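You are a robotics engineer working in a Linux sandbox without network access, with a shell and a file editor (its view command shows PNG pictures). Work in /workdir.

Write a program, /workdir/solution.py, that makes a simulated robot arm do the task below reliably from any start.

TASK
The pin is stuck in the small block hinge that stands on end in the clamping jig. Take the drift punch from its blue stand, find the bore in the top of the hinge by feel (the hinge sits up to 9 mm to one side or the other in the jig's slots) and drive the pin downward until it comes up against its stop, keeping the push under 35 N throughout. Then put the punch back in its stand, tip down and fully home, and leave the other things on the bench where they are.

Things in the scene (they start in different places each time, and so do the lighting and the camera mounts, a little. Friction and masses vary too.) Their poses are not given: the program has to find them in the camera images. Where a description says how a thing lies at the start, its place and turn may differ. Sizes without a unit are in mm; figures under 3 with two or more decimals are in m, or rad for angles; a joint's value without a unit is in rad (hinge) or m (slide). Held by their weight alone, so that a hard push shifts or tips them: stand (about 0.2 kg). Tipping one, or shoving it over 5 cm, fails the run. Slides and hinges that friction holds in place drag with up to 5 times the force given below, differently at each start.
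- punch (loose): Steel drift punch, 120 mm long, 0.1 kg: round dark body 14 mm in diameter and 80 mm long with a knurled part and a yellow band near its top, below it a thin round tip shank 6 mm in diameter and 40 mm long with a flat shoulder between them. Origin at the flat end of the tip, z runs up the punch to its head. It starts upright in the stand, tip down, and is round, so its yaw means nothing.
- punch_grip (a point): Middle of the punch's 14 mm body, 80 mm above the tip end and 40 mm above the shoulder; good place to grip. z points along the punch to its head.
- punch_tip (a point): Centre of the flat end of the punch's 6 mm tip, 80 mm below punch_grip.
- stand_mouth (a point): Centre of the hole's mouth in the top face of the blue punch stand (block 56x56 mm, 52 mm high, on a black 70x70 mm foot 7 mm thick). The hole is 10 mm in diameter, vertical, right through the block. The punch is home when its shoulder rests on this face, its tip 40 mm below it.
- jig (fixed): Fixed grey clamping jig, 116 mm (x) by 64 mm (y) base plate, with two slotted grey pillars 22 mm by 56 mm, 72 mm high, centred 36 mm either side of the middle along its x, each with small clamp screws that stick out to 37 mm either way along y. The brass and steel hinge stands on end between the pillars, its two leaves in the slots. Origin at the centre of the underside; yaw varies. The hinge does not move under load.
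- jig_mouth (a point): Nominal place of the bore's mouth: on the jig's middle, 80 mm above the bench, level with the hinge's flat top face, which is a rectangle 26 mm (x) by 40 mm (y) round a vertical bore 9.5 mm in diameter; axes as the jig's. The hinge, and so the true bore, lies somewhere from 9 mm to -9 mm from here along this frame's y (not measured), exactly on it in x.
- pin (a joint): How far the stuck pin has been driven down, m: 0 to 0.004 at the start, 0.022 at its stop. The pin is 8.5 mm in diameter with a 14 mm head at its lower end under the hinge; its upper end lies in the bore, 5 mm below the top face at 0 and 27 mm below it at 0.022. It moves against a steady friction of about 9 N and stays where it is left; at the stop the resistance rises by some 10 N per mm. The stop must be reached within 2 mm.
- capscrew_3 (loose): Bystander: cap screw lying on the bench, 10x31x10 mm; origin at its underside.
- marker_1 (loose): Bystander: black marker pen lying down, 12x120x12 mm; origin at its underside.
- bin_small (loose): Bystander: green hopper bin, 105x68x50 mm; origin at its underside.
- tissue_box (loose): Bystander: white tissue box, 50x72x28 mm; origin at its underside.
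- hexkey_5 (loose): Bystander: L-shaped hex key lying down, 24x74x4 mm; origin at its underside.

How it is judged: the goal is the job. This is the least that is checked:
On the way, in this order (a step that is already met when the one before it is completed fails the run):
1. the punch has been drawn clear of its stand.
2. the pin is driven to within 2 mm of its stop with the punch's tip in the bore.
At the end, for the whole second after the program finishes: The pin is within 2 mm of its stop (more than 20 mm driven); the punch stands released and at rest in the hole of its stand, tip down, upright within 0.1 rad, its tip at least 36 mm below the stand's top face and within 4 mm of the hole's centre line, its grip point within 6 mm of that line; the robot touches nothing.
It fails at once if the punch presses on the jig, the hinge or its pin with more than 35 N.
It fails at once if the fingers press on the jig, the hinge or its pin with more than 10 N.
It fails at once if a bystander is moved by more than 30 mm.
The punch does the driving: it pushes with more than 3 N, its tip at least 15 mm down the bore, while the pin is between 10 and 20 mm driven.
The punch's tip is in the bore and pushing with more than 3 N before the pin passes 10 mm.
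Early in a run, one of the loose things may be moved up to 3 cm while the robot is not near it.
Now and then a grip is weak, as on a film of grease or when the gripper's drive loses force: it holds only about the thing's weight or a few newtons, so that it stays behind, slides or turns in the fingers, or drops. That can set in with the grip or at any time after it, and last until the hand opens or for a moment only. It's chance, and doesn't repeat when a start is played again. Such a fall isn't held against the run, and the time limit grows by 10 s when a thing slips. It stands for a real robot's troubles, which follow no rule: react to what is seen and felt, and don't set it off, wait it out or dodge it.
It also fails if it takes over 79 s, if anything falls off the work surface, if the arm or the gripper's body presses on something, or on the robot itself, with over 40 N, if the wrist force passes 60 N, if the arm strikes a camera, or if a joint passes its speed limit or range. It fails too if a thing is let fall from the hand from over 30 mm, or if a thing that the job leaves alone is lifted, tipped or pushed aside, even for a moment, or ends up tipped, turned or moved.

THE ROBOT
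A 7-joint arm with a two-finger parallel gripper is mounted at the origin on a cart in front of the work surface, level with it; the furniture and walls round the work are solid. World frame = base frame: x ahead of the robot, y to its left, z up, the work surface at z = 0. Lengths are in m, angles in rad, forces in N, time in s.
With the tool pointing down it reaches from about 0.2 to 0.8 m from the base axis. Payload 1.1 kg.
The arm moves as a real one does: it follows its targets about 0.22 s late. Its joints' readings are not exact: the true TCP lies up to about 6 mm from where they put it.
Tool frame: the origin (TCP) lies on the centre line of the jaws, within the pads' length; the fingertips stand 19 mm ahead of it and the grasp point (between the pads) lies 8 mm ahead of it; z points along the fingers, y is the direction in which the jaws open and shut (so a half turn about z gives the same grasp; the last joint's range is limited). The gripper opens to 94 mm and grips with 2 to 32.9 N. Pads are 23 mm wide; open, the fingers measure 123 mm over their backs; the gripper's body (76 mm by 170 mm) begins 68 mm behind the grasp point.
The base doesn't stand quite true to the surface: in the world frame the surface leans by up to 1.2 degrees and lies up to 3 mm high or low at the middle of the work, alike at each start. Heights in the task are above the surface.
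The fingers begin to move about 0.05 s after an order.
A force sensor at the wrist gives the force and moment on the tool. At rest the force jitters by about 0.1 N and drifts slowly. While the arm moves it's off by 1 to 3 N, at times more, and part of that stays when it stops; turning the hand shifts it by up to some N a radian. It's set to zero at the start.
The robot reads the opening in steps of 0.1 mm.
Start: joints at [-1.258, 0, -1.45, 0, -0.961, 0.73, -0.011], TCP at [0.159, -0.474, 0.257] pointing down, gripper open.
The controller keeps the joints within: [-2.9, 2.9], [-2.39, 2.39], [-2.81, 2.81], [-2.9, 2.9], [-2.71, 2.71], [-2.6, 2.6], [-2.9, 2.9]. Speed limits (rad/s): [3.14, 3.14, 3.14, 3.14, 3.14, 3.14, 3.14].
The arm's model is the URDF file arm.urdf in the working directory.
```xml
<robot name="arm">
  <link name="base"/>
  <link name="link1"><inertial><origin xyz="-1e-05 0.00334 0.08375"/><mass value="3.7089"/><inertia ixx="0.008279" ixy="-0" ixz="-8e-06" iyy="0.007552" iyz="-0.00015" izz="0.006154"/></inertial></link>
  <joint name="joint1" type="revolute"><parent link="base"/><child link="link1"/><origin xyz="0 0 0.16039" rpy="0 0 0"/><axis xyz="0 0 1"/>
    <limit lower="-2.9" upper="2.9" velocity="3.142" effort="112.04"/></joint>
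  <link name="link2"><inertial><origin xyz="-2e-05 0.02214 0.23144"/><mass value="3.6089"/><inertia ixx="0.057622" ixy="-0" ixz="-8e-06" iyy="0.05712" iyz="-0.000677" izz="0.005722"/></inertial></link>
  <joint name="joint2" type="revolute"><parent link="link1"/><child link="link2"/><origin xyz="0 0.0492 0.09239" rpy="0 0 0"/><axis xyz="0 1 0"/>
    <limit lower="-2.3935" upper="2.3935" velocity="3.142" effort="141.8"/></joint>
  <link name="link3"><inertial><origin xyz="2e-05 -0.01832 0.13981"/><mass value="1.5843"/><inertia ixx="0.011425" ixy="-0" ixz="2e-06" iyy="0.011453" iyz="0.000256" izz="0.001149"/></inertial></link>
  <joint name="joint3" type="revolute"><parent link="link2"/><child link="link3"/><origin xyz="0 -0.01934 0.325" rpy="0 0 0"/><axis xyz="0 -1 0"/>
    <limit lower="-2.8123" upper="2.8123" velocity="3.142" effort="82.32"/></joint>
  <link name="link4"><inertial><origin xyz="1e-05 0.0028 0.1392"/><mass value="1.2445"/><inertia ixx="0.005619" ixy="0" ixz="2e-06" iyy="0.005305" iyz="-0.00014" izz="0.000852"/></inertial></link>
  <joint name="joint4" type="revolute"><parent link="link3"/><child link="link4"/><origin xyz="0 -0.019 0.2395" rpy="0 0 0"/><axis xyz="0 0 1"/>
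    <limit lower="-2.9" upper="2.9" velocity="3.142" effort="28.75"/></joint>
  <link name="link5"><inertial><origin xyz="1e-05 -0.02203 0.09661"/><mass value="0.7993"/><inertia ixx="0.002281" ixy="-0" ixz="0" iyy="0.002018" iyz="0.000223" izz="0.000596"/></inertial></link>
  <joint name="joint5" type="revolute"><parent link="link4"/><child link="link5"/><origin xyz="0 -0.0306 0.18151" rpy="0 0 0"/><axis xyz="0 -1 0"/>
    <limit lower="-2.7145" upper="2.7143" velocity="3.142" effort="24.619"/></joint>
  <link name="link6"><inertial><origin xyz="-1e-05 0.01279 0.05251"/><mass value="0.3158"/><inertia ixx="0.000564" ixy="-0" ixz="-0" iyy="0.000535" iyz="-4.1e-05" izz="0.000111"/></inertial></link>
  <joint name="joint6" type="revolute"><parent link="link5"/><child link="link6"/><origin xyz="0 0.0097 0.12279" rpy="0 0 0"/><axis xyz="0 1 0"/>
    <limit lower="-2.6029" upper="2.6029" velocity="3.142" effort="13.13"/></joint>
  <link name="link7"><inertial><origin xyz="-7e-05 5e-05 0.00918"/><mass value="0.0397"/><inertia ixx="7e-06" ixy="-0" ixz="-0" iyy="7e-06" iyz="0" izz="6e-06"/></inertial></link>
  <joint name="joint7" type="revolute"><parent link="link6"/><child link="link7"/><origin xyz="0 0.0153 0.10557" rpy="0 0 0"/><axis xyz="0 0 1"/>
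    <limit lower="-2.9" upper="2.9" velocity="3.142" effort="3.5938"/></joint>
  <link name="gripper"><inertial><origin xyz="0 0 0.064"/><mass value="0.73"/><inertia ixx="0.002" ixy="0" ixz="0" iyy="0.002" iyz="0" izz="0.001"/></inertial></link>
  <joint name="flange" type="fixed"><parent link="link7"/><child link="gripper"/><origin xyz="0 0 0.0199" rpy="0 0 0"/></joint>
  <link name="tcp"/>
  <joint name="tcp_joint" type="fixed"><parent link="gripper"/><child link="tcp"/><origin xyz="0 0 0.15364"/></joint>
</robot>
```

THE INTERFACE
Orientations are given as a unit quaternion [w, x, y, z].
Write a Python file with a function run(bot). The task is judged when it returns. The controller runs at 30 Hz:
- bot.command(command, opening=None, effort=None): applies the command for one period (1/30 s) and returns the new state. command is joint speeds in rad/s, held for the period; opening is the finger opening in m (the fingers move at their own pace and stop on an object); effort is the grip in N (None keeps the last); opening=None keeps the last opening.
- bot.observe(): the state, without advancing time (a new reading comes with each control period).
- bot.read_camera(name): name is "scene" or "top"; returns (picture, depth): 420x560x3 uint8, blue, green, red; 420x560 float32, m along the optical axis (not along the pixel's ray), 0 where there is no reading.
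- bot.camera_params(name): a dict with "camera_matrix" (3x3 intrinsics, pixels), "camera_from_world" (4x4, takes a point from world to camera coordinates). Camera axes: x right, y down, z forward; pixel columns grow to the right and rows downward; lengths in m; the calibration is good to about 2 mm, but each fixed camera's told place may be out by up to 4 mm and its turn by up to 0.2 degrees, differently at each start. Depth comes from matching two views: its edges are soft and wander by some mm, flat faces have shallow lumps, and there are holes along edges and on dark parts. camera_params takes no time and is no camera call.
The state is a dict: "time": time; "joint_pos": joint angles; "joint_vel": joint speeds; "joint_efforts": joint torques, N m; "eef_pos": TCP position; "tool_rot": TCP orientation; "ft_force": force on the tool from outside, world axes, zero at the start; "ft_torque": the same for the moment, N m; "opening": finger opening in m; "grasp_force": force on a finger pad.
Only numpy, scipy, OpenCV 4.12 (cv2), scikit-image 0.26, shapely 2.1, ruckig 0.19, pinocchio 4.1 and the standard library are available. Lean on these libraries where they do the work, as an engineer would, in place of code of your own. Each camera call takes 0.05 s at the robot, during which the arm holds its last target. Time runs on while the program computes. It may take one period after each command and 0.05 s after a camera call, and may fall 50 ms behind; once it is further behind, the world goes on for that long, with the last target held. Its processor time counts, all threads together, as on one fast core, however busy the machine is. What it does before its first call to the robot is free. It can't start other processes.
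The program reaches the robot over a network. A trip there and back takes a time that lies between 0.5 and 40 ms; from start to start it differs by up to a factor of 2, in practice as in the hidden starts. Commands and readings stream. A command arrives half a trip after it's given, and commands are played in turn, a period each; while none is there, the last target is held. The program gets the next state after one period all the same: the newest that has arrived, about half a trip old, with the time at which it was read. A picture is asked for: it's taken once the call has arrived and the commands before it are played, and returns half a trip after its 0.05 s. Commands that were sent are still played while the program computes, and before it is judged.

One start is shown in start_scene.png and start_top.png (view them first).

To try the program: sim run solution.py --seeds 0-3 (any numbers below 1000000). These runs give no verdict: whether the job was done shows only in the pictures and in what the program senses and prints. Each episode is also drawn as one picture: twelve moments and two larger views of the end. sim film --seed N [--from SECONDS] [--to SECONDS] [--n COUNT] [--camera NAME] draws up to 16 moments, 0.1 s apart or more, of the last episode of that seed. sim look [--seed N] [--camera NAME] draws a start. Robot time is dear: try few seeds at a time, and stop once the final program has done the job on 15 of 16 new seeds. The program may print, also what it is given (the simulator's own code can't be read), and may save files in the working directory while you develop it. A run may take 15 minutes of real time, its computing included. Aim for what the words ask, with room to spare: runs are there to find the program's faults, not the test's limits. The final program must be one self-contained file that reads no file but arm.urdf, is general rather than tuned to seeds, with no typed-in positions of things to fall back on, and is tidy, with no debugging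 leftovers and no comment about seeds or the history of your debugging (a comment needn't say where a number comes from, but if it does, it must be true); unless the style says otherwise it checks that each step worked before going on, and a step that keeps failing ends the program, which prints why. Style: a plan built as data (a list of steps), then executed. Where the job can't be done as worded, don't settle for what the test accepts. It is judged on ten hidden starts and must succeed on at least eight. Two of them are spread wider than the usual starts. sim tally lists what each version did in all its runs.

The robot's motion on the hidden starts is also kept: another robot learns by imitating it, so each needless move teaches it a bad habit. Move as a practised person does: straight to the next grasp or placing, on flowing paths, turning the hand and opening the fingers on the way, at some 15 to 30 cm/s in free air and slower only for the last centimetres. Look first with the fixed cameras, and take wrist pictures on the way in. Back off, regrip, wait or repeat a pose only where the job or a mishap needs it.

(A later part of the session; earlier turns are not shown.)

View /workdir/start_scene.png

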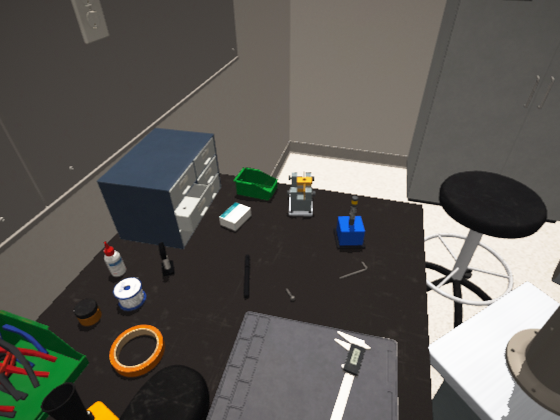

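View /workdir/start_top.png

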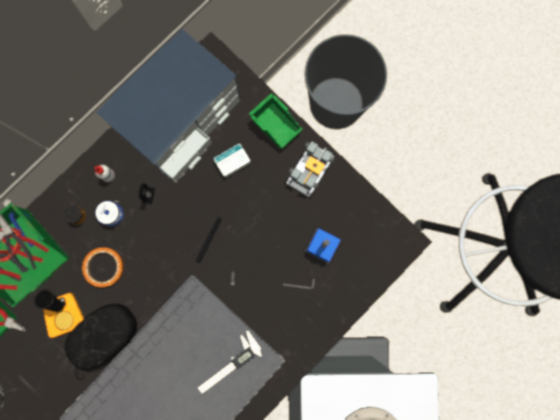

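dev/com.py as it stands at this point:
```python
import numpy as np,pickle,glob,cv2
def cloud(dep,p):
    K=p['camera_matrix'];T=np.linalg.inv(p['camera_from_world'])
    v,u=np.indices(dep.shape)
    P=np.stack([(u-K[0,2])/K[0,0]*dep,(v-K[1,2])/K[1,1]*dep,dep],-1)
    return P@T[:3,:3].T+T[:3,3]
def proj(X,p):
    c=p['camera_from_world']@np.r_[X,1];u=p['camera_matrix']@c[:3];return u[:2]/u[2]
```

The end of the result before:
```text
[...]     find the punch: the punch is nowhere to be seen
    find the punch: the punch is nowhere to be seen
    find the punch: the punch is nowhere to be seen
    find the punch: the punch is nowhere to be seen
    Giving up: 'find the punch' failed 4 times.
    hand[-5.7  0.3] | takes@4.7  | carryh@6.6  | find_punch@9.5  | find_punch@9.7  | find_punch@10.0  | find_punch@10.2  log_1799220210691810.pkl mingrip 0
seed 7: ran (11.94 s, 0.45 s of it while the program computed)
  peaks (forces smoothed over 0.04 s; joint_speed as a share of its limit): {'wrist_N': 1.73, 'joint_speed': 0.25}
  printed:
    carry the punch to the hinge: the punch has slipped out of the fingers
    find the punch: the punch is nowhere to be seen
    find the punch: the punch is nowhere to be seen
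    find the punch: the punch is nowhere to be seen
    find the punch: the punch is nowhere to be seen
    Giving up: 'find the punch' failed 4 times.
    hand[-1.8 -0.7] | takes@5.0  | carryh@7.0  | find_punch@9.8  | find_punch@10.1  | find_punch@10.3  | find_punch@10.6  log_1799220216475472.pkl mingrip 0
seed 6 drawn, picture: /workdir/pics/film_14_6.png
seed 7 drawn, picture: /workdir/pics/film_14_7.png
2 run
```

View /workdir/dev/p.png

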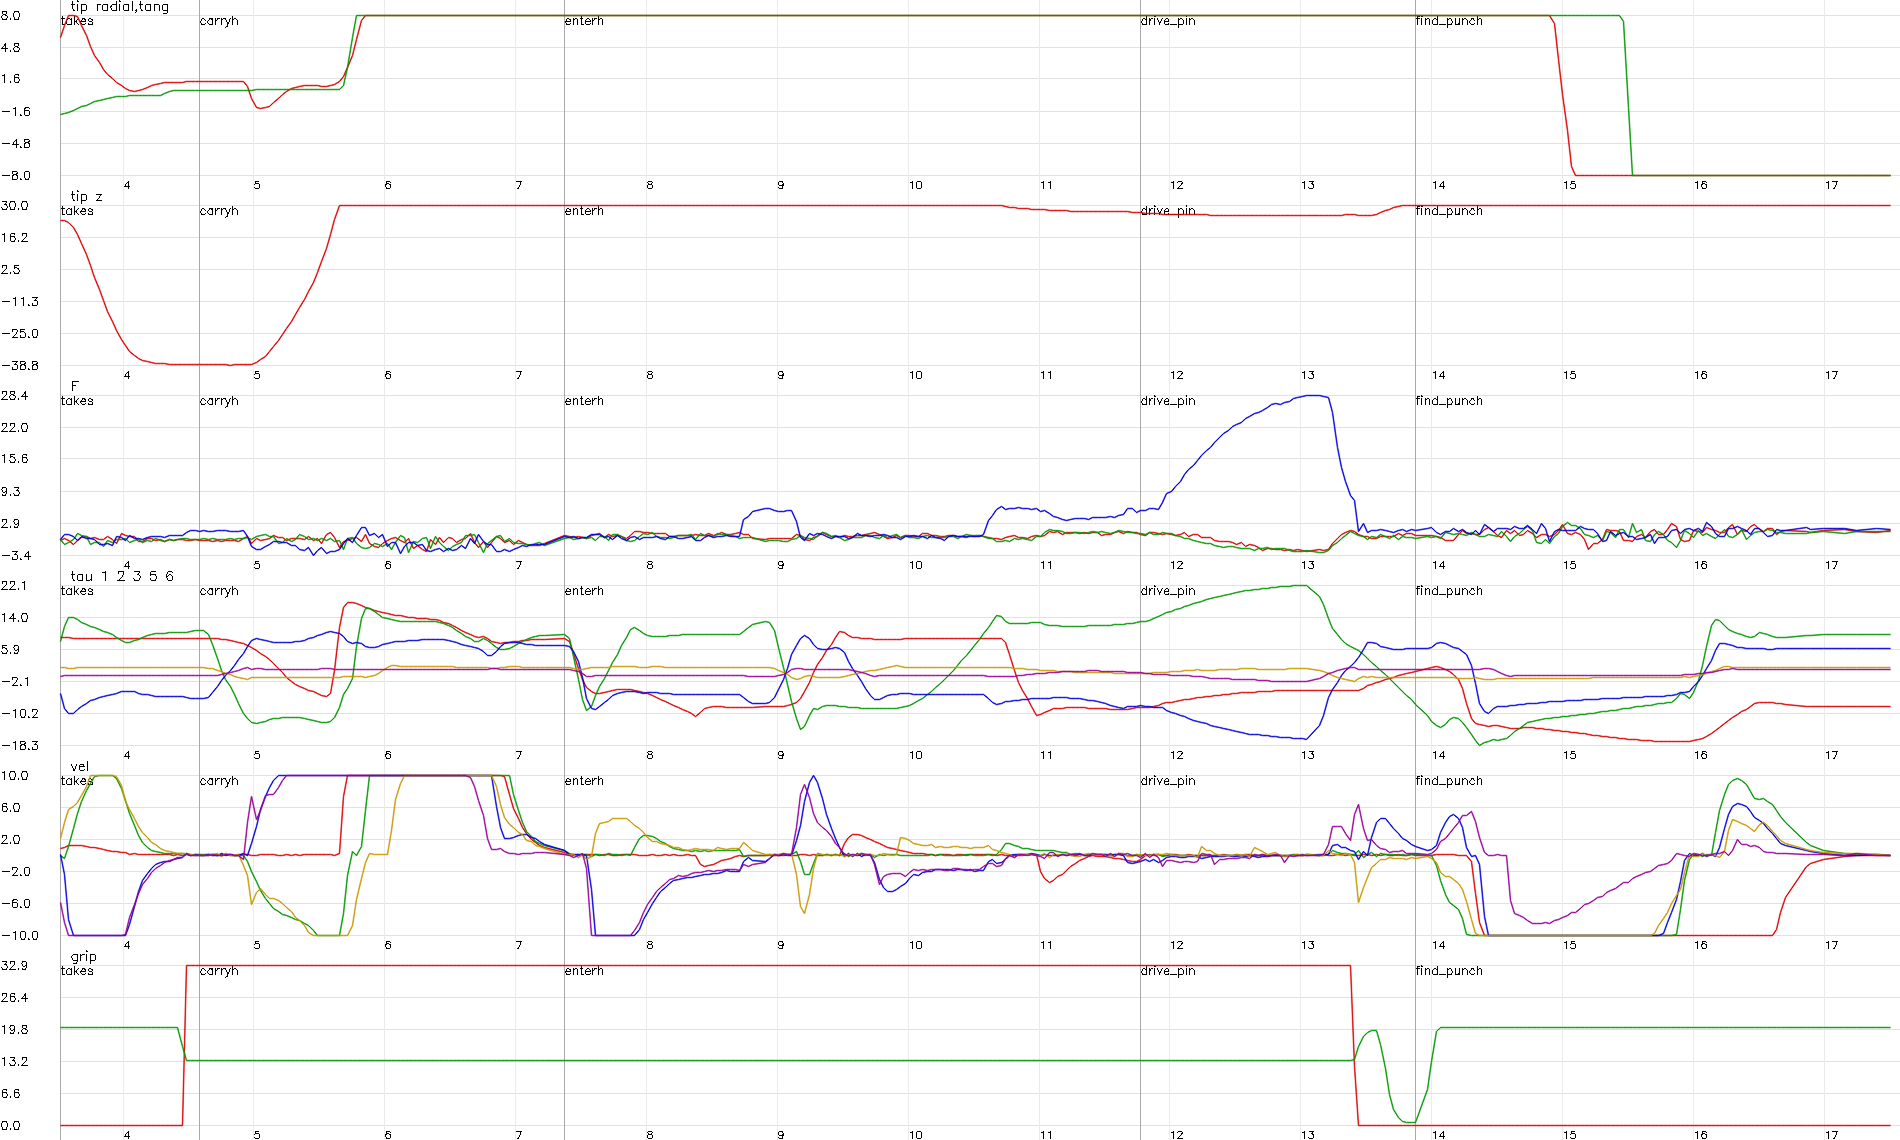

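```bash
cd /workdir; sim film --seed 5 --from 10.4 --to 14.4 --n 16; cat > dev/v12.py <<'E'
from com import *
r=[]
for f in sorted(glob.glob('dev/log_*.pkl'))[-3:]:
    log,pics=pickle.load(open(f,'rb'))
    a=[p for p in pics if 'top' in p[2]][-1][2]['top'][0];b=[p for p in pics if 'scene' in p[2]][-1][2]['scene'][0]
    r.append(np.vstack([cv2.resize(a[100:340,190:450],None,fx=2.5,fy=2.5,interpolation=0),cv2.resize(b[140:330,190:450],None,fx=2.5,fy=2.5,interpolation=0)]))
cv2.imwrite('dev/a.png',np.hstack(r))
log,pics=pickle.load(open('dev/log_1799220114856223.pkl','rb'));r=[]
for tag,s,d,_ in pics[3:7]:
    im,dep,p=d['scene'];u,v=proj(s['eef_pos'],p).astype(int);r.append(cv2.resize(im[v-50:v+70,u-35:u+35],None,fx=6,fy=6,interpolation=0))
cv2.imwrite('dev/p.png',np.hstack(r))
E
python dev/v12.py; ls -t pics | head -3
```

View /workdir/dev/a.png

View /workdir/dev/p.png

```text
picture: /workdir/pics/part_0_5.png
part_0_5.png
film_14_7.png
film_14_6.png
```

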